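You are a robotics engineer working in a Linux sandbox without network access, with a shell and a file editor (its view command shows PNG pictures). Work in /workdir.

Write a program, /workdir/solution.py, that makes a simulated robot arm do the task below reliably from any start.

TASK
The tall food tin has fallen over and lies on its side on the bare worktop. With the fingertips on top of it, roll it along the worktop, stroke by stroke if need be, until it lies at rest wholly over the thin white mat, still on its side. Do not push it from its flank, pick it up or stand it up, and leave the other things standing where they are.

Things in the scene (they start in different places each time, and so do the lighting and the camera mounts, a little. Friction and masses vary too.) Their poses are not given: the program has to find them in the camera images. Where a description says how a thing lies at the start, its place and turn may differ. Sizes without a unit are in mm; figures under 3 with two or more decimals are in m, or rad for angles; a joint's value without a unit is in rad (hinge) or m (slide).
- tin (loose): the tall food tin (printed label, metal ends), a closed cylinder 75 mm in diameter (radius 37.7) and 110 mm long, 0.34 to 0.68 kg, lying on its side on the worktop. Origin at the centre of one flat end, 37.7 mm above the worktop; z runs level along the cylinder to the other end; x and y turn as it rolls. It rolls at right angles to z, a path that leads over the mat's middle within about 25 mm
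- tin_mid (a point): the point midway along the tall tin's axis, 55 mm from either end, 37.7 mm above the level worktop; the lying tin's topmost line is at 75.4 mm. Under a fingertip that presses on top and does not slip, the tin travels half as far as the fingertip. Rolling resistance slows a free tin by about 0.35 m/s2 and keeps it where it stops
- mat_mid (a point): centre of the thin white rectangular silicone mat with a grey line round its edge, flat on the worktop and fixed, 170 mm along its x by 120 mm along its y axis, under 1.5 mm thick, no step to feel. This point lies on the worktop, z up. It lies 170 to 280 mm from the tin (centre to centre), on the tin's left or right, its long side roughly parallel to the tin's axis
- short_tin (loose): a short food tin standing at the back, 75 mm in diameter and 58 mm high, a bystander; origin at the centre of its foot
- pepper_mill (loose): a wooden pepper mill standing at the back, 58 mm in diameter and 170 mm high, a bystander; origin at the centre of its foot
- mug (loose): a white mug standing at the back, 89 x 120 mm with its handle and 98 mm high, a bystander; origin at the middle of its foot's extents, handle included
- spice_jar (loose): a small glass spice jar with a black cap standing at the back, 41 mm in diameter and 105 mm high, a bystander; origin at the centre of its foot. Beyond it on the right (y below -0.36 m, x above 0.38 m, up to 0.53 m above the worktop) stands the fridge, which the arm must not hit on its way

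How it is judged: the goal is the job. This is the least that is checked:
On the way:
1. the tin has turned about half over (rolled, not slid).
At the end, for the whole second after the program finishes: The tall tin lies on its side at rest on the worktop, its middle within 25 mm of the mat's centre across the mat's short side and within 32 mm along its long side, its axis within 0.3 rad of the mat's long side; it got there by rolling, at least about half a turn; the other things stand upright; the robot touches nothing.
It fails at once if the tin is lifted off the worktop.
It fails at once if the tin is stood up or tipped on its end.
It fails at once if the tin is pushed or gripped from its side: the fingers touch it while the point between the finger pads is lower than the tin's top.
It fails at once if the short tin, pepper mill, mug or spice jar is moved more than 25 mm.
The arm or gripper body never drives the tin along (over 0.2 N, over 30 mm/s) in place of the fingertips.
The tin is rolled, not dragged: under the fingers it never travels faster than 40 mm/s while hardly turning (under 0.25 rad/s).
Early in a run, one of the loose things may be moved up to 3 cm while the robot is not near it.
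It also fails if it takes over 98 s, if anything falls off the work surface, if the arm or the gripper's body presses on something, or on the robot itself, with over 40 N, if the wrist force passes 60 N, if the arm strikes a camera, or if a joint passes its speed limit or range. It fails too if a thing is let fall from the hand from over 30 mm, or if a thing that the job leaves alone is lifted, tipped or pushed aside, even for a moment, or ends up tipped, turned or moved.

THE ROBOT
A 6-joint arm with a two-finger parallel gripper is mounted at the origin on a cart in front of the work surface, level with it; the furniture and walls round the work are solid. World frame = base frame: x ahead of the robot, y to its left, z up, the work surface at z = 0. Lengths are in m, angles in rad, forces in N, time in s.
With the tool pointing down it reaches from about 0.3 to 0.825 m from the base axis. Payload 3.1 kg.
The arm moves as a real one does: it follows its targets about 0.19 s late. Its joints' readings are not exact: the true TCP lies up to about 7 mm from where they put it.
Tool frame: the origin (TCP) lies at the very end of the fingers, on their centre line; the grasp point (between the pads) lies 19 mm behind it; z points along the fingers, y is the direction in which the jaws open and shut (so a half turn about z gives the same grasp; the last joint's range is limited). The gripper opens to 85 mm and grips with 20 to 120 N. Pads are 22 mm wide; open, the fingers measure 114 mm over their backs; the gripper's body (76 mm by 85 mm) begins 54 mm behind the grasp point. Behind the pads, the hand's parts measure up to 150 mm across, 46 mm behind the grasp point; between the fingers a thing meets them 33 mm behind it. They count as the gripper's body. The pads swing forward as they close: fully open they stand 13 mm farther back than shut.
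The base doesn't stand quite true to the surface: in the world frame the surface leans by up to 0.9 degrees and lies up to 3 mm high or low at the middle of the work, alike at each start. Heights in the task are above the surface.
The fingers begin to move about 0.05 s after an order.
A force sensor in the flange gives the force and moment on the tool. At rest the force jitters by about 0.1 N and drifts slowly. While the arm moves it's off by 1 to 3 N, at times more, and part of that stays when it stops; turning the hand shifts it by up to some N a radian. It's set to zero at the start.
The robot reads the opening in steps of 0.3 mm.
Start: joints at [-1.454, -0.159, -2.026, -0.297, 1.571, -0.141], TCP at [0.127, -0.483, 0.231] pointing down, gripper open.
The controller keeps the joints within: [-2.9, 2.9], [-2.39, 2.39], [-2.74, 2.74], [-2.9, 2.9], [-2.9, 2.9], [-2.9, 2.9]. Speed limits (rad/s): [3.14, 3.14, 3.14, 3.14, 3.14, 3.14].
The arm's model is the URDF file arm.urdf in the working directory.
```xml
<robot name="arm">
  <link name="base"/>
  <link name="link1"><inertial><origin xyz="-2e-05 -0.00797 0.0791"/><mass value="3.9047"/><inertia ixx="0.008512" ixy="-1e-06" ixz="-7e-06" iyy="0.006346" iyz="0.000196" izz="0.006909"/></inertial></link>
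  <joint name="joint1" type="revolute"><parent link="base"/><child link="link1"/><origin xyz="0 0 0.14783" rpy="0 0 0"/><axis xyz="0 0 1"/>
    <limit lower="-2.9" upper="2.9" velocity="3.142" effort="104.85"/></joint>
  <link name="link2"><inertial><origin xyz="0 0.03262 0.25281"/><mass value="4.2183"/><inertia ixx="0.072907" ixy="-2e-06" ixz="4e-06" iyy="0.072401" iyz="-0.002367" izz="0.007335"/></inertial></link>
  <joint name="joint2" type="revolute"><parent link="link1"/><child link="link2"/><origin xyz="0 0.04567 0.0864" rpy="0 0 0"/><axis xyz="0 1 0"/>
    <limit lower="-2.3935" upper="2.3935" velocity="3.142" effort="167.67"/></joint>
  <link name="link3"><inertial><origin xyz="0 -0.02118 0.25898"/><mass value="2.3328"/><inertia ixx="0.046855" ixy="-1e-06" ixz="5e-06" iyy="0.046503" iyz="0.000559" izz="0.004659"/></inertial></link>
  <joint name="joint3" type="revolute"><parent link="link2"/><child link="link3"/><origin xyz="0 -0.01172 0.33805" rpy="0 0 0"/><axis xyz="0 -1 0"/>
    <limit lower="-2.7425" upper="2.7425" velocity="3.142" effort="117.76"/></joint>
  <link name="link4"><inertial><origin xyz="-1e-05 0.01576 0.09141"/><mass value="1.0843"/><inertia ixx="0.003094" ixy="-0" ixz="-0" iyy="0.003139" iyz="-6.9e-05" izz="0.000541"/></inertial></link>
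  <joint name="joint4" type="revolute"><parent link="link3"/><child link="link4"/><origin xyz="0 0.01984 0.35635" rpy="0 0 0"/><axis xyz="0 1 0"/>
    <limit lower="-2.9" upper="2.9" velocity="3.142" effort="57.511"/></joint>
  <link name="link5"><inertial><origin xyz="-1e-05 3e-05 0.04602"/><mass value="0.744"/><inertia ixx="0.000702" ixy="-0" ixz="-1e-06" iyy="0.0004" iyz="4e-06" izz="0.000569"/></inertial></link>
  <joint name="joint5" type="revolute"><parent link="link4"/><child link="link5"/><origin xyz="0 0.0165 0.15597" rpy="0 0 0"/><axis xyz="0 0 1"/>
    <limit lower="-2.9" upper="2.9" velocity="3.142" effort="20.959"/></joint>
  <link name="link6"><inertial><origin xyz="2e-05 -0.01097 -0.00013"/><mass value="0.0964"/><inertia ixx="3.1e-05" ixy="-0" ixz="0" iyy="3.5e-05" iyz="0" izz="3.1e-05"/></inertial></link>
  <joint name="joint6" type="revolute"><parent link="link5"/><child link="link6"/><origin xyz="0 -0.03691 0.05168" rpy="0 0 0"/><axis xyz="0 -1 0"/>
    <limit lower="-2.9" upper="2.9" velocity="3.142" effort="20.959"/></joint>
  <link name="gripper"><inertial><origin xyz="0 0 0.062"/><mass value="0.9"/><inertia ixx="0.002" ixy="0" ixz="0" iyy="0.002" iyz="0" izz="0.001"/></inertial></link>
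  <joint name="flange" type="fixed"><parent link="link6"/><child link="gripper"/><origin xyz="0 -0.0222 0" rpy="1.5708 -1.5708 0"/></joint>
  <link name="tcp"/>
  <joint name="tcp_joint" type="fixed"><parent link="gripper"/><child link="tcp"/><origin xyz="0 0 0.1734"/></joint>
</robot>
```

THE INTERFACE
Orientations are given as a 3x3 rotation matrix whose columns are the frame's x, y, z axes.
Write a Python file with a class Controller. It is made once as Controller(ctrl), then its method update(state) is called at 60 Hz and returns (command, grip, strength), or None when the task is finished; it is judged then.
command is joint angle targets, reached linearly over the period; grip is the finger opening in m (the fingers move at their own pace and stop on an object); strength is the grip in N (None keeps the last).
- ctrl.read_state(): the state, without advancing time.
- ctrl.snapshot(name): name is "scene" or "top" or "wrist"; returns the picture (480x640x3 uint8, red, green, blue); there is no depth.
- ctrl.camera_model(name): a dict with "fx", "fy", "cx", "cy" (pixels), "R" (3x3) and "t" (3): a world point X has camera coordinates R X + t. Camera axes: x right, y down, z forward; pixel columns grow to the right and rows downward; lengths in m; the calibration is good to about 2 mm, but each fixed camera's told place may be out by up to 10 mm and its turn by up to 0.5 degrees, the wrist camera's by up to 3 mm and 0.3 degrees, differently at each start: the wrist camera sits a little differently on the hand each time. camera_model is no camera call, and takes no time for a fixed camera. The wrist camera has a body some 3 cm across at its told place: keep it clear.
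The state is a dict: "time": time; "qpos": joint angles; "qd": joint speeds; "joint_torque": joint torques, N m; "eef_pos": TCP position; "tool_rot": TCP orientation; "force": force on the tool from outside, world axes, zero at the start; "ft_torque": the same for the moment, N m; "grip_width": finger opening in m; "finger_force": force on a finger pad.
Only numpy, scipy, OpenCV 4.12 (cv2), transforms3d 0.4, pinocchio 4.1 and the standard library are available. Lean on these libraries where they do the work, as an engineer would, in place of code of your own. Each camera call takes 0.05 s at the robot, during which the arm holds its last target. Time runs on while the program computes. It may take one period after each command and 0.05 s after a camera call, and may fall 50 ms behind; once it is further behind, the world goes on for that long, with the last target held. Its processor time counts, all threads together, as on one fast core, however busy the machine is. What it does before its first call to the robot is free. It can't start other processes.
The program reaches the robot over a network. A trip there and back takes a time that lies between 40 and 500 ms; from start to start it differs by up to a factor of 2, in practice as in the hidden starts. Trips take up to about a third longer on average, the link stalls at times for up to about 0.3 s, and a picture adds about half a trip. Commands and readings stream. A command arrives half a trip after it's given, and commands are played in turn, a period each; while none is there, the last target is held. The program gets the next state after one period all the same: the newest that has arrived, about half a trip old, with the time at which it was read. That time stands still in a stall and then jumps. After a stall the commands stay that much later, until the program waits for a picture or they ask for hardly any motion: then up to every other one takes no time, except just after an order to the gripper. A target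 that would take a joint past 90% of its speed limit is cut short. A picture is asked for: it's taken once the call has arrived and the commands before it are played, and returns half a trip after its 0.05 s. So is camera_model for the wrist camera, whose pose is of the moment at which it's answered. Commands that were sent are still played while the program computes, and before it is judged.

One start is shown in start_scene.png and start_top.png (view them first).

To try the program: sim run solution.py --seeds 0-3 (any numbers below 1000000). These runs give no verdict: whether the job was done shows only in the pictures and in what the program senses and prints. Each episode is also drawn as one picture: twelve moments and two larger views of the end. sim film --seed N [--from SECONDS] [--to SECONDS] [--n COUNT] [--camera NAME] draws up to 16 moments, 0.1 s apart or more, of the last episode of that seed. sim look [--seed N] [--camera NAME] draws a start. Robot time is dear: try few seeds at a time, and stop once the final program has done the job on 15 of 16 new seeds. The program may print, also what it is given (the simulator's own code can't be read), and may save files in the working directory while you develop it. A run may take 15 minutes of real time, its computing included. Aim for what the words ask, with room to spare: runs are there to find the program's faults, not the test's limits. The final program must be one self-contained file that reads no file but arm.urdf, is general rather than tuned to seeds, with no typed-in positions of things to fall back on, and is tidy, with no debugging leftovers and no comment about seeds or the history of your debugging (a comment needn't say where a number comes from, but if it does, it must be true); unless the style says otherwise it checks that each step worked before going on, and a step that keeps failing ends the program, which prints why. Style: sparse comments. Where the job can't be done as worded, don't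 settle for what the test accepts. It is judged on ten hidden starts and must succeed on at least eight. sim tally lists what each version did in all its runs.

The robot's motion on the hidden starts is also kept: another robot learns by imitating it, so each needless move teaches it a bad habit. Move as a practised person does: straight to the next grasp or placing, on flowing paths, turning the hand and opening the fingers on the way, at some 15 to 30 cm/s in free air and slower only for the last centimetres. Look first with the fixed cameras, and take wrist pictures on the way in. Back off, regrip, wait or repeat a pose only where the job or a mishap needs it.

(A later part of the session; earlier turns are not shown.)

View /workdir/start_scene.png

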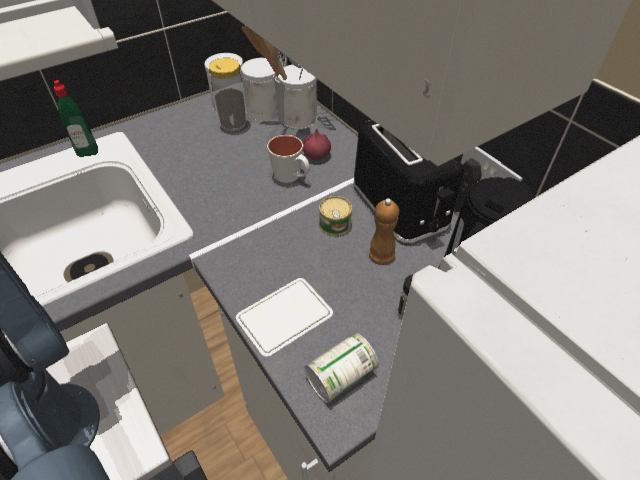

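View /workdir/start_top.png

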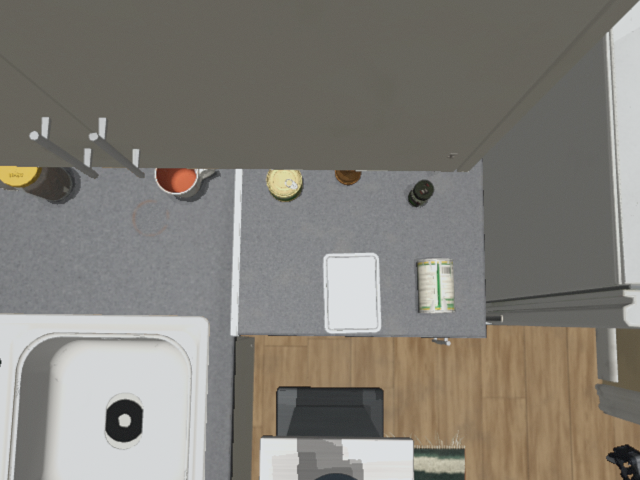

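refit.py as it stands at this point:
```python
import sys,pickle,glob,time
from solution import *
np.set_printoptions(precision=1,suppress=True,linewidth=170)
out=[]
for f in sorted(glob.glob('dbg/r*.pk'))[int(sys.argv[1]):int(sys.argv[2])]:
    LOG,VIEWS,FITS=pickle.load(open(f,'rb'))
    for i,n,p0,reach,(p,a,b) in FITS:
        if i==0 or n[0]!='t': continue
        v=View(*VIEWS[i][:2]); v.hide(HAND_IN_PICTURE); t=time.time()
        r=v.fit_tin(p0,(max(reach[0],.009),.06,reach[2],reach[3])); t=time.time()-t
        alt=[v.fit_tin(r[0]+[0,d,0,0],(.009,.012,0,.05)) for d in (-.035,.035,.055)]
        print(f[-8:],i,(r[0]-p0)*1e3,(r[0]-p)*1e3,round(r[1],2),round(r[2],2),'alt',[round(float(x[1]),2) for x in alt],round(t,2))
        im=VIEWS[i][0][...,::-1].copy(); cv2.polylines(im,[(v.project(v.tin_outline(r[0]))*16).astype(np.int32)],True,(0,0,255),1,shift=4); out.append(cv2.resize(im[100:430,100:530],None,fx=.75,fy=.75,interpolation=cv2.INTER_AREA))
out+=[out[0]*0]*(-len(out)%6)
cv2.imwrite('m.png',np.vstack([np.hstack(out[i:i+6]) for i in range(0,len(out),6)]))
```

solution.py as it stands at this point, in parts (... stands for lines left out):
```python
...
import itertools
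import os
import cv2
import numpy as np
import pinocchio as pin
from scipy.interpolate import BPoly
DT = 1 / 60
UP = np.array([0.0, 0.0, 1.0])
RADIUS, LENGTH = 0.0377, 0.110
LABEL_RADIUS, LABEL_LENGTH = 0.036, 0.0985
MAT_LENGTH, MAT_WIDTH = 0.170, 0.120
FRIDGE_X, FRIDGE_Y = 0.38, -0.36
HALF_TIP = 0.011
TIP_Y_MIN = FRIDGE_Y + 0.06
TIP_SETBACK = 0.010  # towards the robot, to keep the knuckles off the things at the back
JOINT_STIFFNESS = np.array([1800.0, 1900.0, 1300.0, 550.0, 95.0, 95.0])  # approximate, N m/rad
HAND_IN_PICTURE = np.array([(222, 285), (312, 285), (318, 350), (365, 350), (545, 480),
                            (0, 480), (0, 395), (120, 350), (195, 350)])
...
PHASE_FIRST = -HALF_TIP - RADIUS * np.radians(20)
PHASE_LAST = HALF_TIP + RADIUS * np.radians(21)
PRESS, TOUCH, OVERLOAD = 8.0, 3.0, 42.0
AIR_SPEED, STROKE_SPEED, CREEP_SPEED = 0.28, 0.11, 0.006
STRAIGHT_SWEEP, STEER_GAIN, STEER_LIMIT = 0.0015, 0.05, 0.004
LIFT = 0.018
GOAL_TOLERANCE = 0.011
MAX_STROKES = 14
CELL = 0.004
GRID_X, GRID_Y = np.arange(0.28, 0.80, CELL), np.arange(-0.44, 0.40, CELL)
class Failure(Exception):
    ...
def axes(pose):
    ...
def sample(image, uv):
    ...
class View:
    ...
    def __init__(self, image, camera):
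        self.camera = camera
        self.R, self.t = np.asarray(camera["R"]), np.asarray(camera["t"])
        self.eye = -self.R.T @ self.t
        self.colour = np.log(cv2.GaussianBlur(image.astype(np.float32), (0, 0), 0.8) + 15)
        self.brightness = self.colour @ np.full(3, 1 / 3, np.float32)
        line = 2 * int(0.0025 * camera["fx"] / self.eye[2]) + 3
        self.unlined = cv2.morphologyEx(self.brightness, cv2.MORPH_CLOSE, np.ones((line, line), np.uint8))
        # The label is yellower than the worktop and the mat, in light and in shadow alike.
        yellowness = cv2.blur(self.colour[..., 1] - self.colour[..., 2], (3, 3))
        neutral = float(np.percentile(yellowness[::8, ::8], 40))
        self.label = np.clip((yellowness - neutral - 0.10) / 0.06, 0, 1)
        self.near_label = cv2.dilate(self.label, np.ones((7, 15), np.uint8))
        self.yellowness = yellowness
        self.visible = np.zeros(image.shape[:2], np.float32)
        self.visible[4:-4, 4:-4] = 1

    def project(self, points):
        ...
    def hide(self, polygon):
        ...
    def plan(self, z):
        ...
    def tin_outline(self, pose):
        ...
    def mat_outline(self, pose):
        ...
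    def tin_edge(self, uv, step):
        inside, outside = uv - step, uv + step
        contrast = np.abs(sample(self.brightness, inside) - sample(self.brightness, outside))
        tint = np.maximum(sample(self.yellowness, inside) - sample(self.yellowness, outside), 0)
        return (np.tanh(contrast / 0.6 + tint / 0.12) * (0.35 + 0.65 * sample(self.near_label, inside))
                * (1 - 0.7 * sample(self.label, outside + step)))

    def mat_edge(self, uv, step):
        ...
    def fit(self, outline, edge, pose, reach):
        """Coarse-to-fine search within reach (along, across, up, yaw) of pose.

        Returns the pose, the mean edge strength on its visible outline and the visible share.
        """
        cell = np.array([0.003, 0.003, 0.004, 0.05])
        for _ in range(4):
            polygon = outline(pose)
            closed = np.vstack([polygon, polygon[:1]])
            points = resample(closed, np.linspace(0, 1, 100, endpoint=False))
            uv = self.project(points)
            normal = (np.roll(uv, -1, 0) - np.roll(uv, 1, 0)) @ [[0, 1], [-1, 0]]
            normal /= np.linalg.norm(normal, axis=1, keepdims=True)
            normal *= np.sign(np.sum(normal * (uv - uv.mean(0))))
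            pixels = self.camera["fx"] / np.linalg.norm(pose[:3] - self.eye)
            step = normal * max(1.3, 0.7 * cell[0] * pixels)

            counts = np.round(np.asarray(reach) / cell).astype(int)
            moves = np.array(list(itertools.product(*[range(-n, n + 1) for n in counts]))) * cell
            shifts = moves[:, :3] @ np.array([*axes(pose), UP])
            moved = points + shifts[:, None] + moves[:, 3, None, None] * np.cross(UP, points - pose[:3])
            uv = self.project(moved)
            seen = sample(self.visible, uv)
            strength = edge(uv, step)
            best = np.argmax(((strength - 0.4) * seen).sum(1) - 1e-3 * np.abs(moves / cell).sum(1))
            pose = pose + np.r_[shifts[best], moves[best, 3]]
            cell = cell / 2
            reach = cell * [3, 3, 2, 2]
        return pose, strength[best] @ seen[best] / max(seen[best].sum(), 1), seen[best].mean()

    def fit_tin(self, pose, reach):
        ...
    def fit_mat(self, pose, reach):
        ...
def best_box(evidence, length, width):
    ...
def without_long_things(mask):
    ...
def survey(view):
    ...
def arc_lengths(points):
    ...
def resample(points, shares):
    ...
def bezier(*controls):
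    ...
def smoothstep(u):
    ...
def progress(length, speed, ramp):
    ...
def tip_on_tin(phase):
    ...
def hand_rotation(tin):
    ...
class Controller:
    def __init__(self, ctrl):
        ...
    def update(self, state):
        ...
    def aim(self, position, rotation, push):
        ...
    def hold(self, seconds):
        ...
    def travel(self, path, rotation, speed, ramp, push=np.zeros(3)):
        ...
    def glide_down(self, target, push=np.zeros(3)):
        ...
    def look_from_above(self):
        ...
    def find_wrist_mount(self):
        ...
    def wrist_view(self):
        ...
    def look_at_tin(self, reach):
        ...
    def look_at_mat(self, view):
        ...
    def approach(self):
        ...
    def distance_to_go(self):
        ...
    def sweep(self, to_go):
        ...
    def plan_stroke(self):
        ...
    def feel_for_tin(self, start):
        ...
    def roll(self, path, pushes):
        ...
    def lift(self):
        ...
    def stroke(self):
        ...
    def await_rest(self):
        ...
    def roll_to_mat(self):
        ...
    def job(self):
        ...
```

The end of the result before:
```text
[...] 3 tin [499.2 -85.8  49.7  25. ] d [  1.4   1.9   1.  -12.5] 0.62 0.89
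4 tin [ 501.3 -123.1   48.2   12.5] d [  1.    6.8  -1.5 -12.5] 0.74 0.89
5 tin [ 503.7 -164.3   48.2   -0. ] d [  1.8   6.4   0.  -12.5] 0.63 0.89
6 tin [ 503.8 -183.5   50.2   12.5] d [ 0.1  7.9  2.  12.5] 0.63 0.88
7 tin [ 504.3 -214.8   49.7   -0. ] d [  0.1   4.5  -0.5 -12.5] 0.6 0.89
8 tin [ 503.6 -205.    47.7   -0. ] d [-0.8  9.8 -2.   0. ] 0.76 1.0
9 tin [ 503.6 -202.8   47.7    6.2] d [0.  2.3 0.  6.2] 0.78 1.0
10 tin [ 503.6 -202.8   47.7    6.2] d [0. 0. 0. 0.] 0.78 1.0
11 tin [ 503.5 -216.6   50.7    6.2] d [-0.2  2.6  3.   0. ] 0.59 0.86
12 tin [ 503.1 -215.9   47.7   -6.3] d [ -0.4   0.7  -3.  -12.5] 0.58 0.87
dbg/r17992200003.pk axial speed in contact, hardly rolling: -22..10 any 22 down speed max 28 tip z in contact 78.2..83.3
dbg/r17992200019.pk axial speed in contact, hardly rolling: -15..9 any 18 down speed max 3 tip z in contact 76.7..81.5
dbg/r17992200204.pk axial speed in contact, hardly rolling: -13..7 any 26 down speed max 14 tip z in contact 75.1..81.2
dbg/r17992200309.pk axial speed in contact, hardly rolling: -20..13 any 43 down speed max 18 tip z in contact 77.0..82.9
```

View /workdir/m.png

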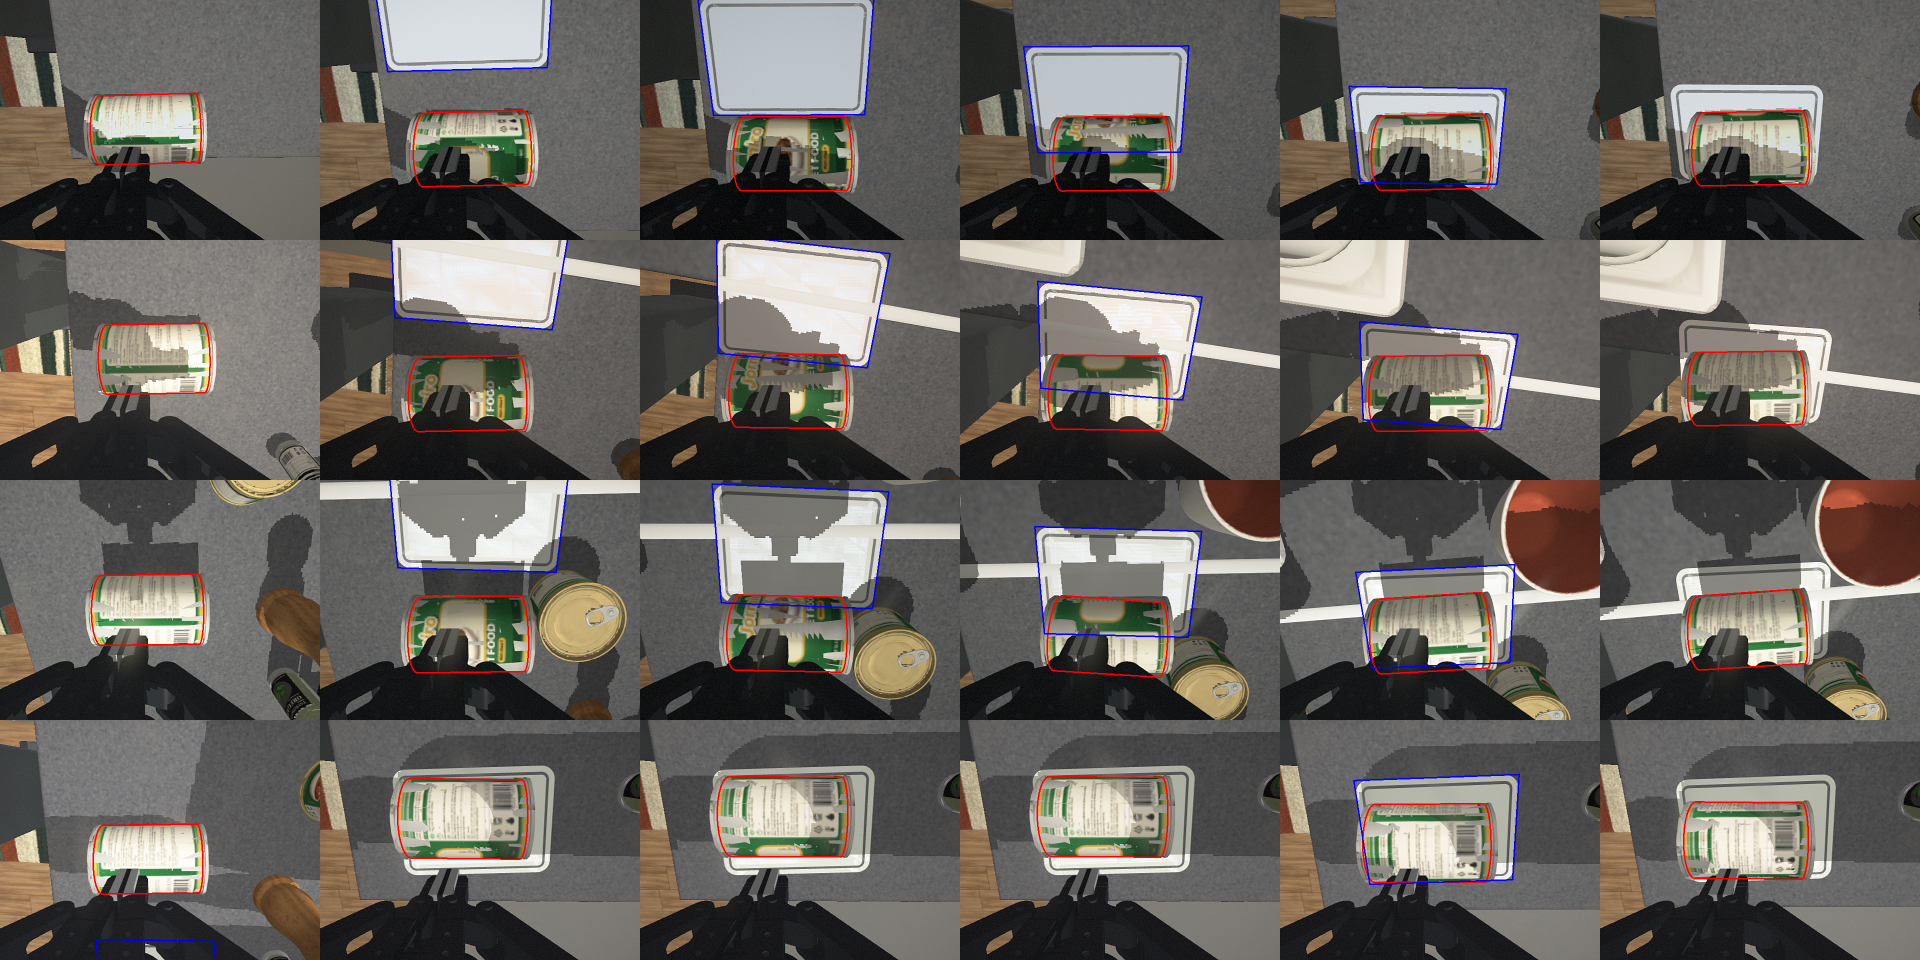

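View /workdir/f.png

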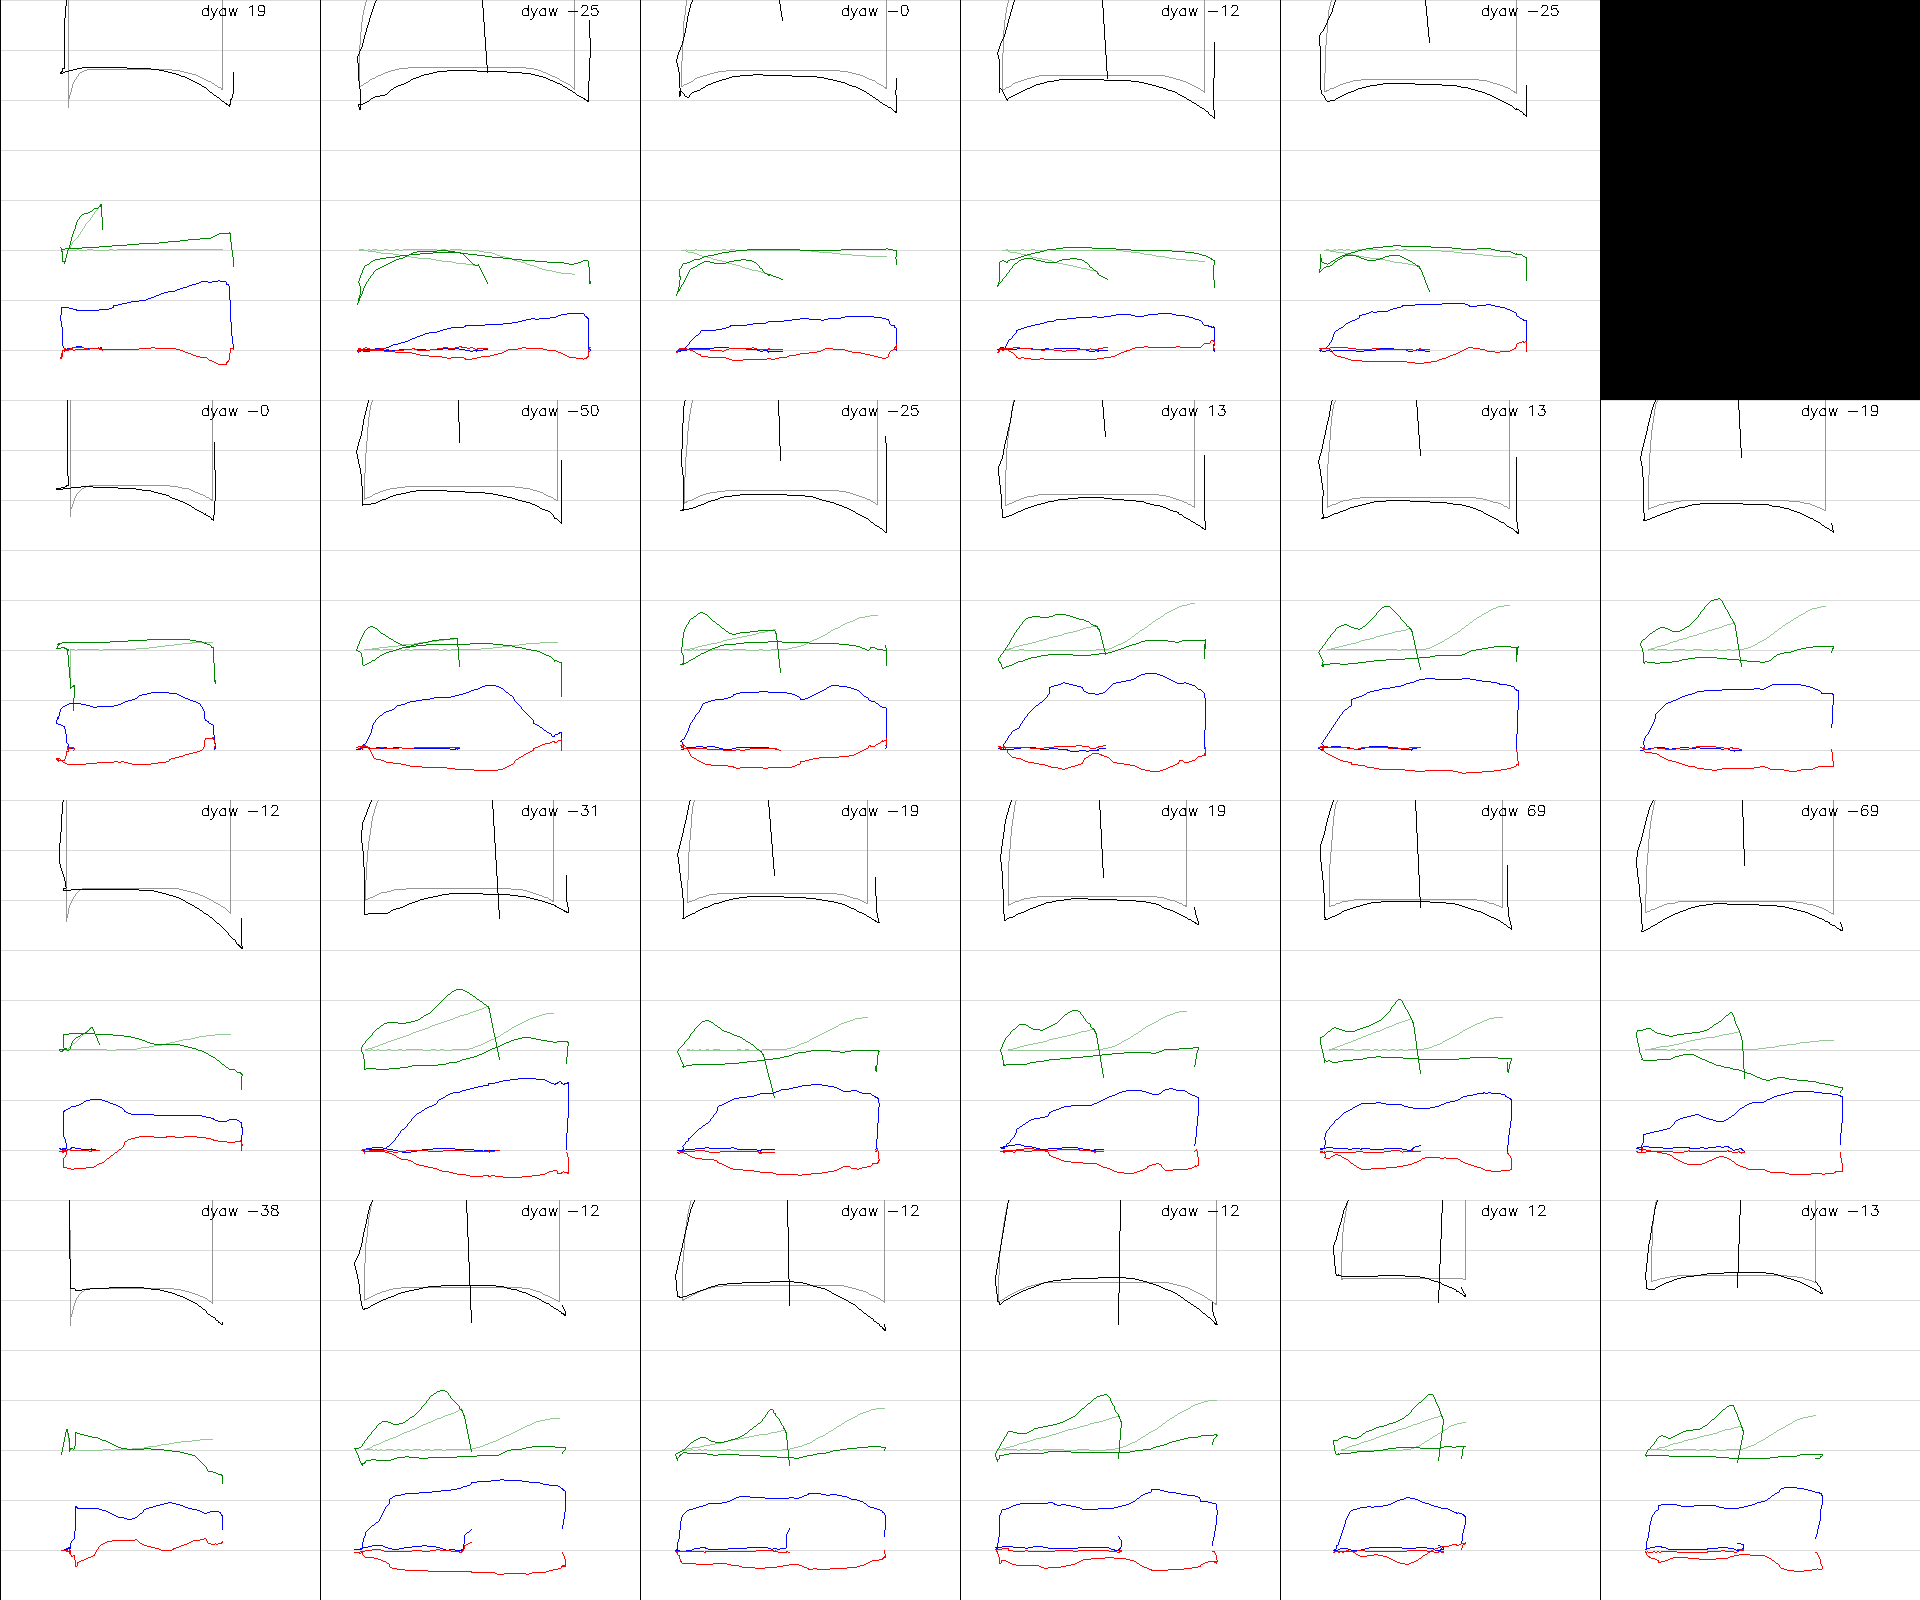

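```bash
cd /workdir; python - <<'E'
import pickle
from solution import *
out=[]
for f,idx in (('00003',(2,)),('00204',(2,6,4)),('00019',(2,)),('00309',(7,))):
  LOG,VIEWS,FITS=pickle.load(open(f'dbg/r179922{f}.pk','rb'))
  for i,n,p0,reach,(p,a,b) in FITS:
    if i in idx and n[0]=='t':
      v=View(*VIEWS[i][:2]); im=VIEWS[i][0][...,::-1].copy()
      for q,c in((p0,(255,0,0)),(p,(0,0,255))): cv2.polylines(im,[(v.project(v.tin_outline(q))*16).astype(np.int32)],True,c,1,shift=4)
      out.append(cv2.resize(im[120:420,130:550],None,fx=1.5,fy=1.5))
cv2.imwrite('m.png',np.vstack([np.hstack(out[:3]),np.hstack(out[3:])]))
E
```

View /workdir/m.png

View /workdir/pics/film_17_65.png

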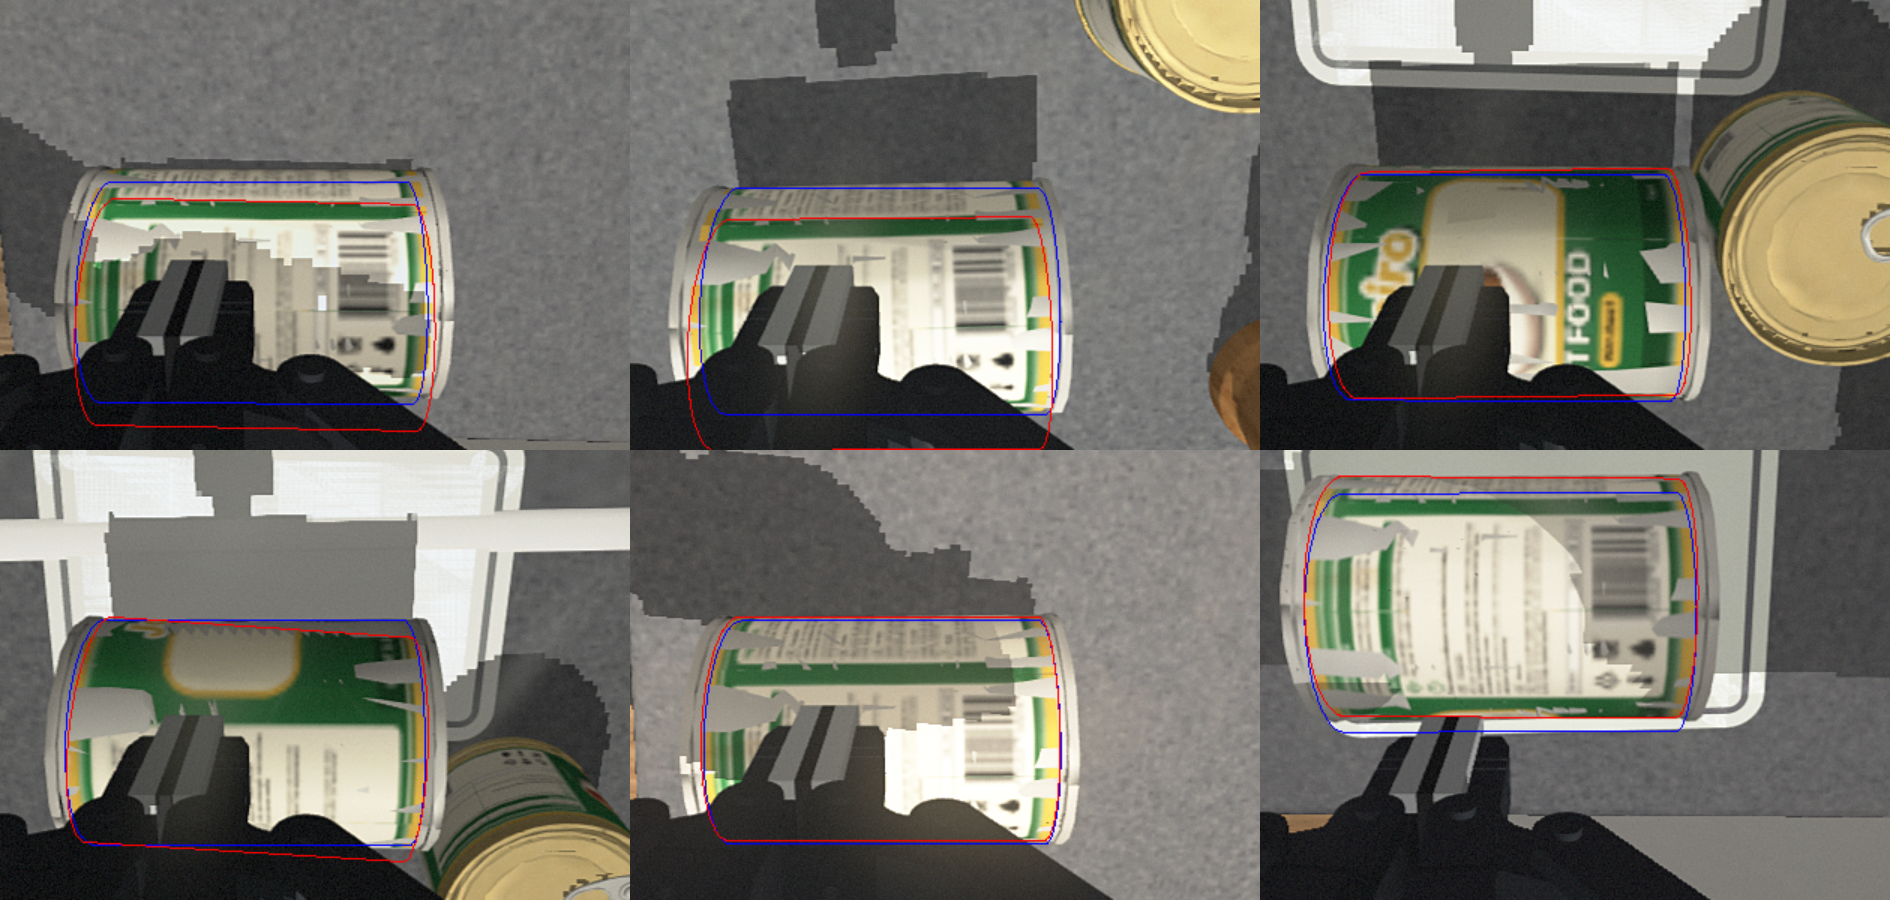

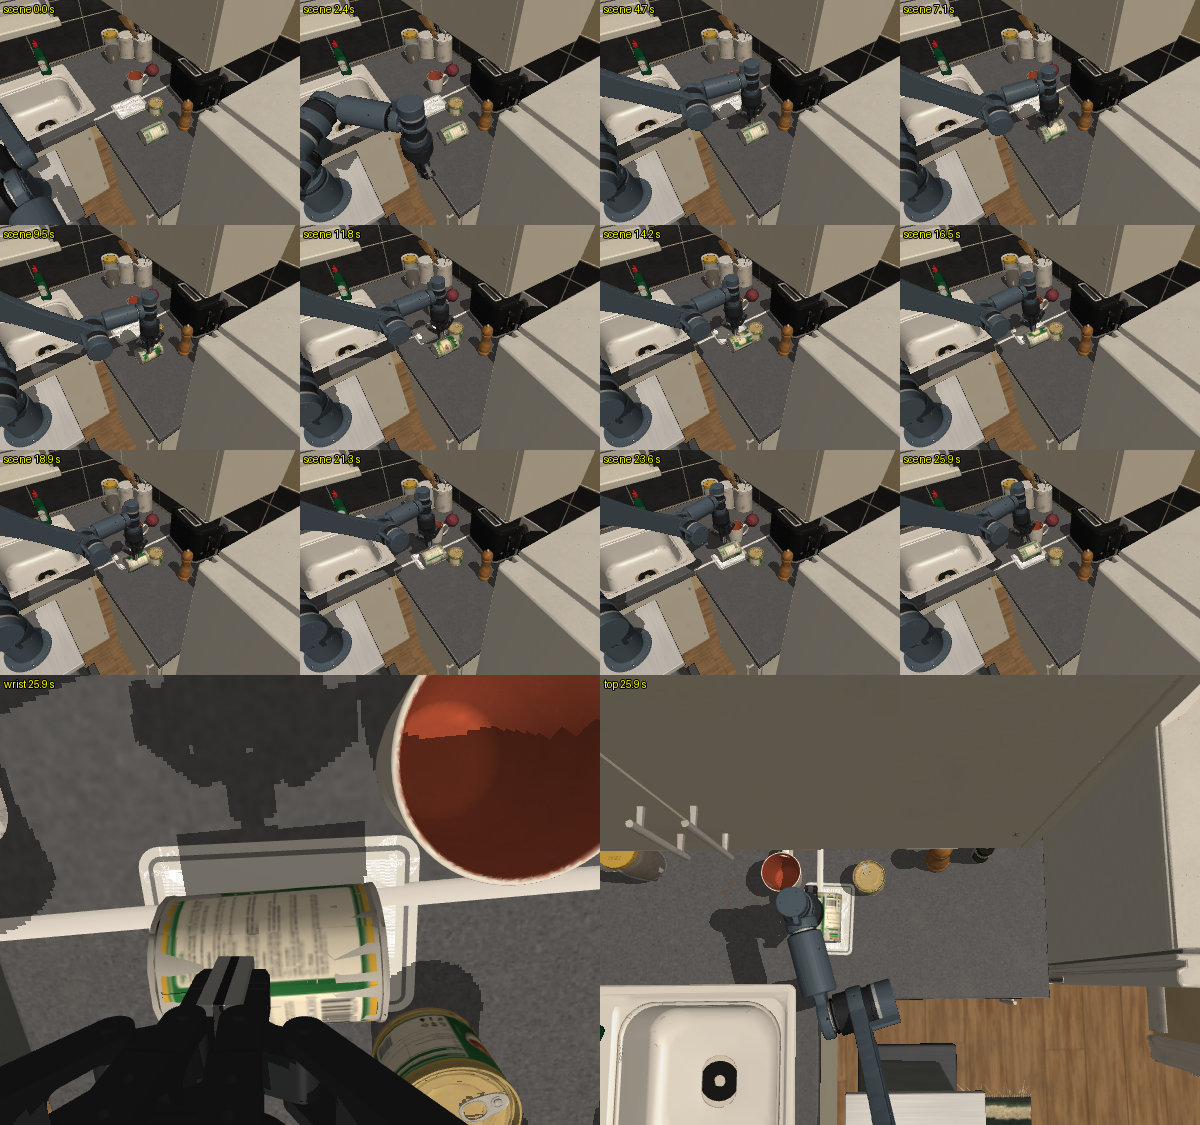

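```bash
cd /workdir; python - <<'E'
s=open('solution.py').read()
def rep(a,b):
    global s
    assert s.count(a)==1,a
    s=s.replace(a,b)
i=s.index("        # The label is yellower"); j=s.index("        self.visible = np.zeros")
s=s[:i]+'''        # The label is yellower than the worktop, in light and in shadow; its print tells it from the mat.
        self.yellowness = cv2.blur(self.colour[..., 1] - self.colour[..., 2], (3, 3))
        tint = self.yellowness - float(np.percentile(self.yellowness[::8, ::8], 40))
        printed = np.clip(cv2.blur(np.abs(self.brightness - self.unlined), (31, 3)) / 0.04, 0, 1)
        self.label = np.clip((tint - 0.10 + 0.075 * printed) / 0.05, 0, 1)
        self.near_label = cv2.dilate(self.label, np.ones((7, 15), np.uint8))
'''+s[j:]
rep("(1 - 0.7 * sample(self.label, outside + step))","(1 - 0.8 * sample(self.label, outside + step))")
rep('''        cell = np.array([0.003, 0.003, 0.004, 0.05])
''','''        guess, cell = pose, np.array([0.003, 0.003, 0.004, 0.05])
        slack = np.maximum(reach, cell * 1.5) / 2
''')
rep('''            best = np.argmax(((strength - 0.4) * seen).sum(1) - 1e-3 * np.abs(moves / cell).sum(1))
            pose = pose + np.r_[shifts[best], moves[best, 3]]
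''','''            poses = pose + np.c_[shifts, moves[:, 3]]
            best = np.argmax(((strength - 0.4) * seen).sum(1) - (((poses - guess) / slack) ** 2).sum(1) / 2)
            pose = poses[best]
''')
open('solution.py','w').write(s)
E
cat > refit.py <<'E'
import sys,pickle,glob,time
from solution import *
np.set_printoptions(precision=1,suppress=True,linewidth=170)
out=[];S=[]
for f in sorted(glob.glob('dbg/r*.pk'))[int(sys.argv[1]):]:
    LOG,VIEWS,FITS=pickle.load(open(f,'rb'))
    for i,n,p0,reach,(p,a,b) in FITS:
        if i==0 or n[0]!='t': continue
        v=View(*VIEWS[i][:2]); v.hide(HAND_IN_PICTURE)
        r=v.fit_tin(p0,reach); S.append(r[1:]); d=(r[0]-p)*1e3
        if abs(d[1])>1.5 or abs(d[3])>20 or r[1]<.57:
          print(len(out),f[-8:],i,(r[0]-p0)*1e3,d,round(r[1],2),round(r[2],2))
          im=VIEWS[i][0][...,::-1].copy()
          for q,c in((p,(255,0,0)),(r[0],(0,0,255))): cv2.polylines(im,[(v.project(v.tin_outline(q))*16).astype(np.int32)],True,c,1,shift=4)
          out.append(im[120:400,130:510])
print(len(S),np.sort(np.array(S),0)[:6].T*100)
out+=[out[0]*0]*(-len(out)%5)
cv2.imwrite('m.png',np.vstack([np.hstack(out[i:i+5]) for i in range(0,len(out),5)]))
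E
python refit.py 2; sim film --seed 65 --camera top --n 2 --from 0 --to 25.9
```

View /workdir/m.png

```text
0 93968.pk 4 [ 1.2 -0.9  0.  18.8] [ 0.1  0.2  0.  -6.2] 0.52 0.56
1 94027.pk 1 [-4.9 -0.6  5.  18.7] [-0.9  2.   5.5 -0. ] 0.53 0.85
2 95651.pk 3 [ 1.2  1.6  0.  43.7] [  5.5   1.4  -1.  -25. ] 0.59 0.55
3 95682.pk 3 [ 6.5  5.4 -2.  31.2] [ 6.4  3.5 -2.5 37.5] 0.62 0.58
4 95682.pk 4 [7.4 6.7 3.5 0. ] [  3.4   4.8   8.  -68.8] 0.41 0.59
5 95682.pk 5 [  1.1   1.    0.  -12.5] [-0.1  0.3  0.   0. ] 0.42 0.58
6 95682.pk 6 [-0.3  1.5  2.5 25. ] [ 0.1  0.7  1.  -6.2] 0.43 0.7
7 95719.pk 2 [  1.   -6.7   2.  -18.8] [-0.8  0.7  2.5  0. ] 0.52 0.89
8 95719.pk 4 [-3.3  0.9  3.   0. ] [-0.7  0.4  2.   6.2] 0.56 0.9
9 95719.pk 5 [-4.2  5.5  2.5 -6.2] [-0.7  0.4  1.5  0. ] 0.53 0.89
10 95719.pk 6 [0.7 4.5 2.  0. ] [0.  0.4 1.  0. ] 0.56 1.0
11 95740.pk 6 [ 0.4 -2.8  0.  12.5] [  1.2   0.5   2.5 -18.8] 0.49 0.88
12 98090.pk 3 [  6.   11.2   2.  -18.8] [ 5.5  1.3  0.5 18.7] 0.52 0.69
13 98090.pk 6 [-1.3  4.4  0.   0. ] [-0.   0.   1.  -6.3] 0.52 0.69
14 98096.pk 6 [  1.4  -2.3   4.  -12.5] [-0.7  0.8  2.5  0. ] 0.52 0.89
15 98176.pk 3 [  4.2   0.2   1.5 -12.5] [ 5.3  0.1  1.5 -6.3] 0.56 0.89
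16 98176.pk 5 [0.3 3.7 2.5 6.2] [-0.3  0.8  2.5  6.2] 0.55 0.89
17 98176.pk 6 [ 2.3  0.6  4.  31.2] [ 2.   1.4  4.  12.5] 0.49 0.87
18 98176.pk 7 [  3.3   4.6   4.5 -25. ] [ 1.3  2.1  4.5 -6.3] 0.44 0.87
19 00003.pk 1 [-4.5 -3.4  2.5 12.5] [-0.   0.4  1.  -6.3] 0.57 0.85
20 00003.pk 2 [1.  4.9 1.5 0. ] [-0.2  9.8 -4.  18.8] 0.61 0.65
21 00003.pk 3 [-2.3 11.3  4.  18.8] [-2.7  3.  10.  -6.2] 0.6 0.68
22 00019.pk 3 [-0.6  2.6  0.  43.8] [ 0.   0.   0.  -6.3] 0.57 0.67
23 00019.pk 7 [ 1.9  2.9  1.  12.5] [-0.  -0.   0.  -6.3] 0.55 0.65
24 00019.pk 8 [-0.4 -0.1 -0.5 -6.3] [-0.1  0.4  1.   0. ] 0.54 0.69
25 00204.pk 2 [-2.1  1.7  0.  31.2] [ 0.8 10.2 -5.  18.8] 0.64 0.61
26 00204.pk 4 [  1.2   2.6   0.  -12.5] [ -0.4   1.1   0.  -31.2] 0.61 0.65
27 00204.pk 5 [  0.7   2.9  -0.5 -18.8] [0.4 0.7 1.  0. ] 0.57 0.64
28 00204.pk 6 [0.4 0.4 0.  0. ] [ 0.4  2.6 -0.5 68.8] 0.56 0.63
29 00309.pk 3 [  1.4   2.3   2.5 -12.5] [-0.   0.4  1.5  0. ] 0.56 0.89
30 00309.pk 5 [2.2 7.2 2.  6.2] [ 0.4  0.7  2.  18.8] 0.55 0.89
31 00309.pk 7 [ 0.3  4.9  0.5 -6.2] [0.2 0.4 1.  6.3] 0.51 0.89
32 00309.pk 11 [-0.   2.6  3.5  0. ] [ 0.1  0.   0.5 -0. ] 0.52 0.86
33 00309.pk 12 [-0.   1.5 -1.5  0. ] [ 0.4  0.8  1.5 12.5] 0.5 0.87
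92 [[41.2 41.7 43.1 44.1 49.1 49.2]
 [54.  55.  55.  55.  55.  56. ]]
picture: /workdir/pics/part_2_65.png
```

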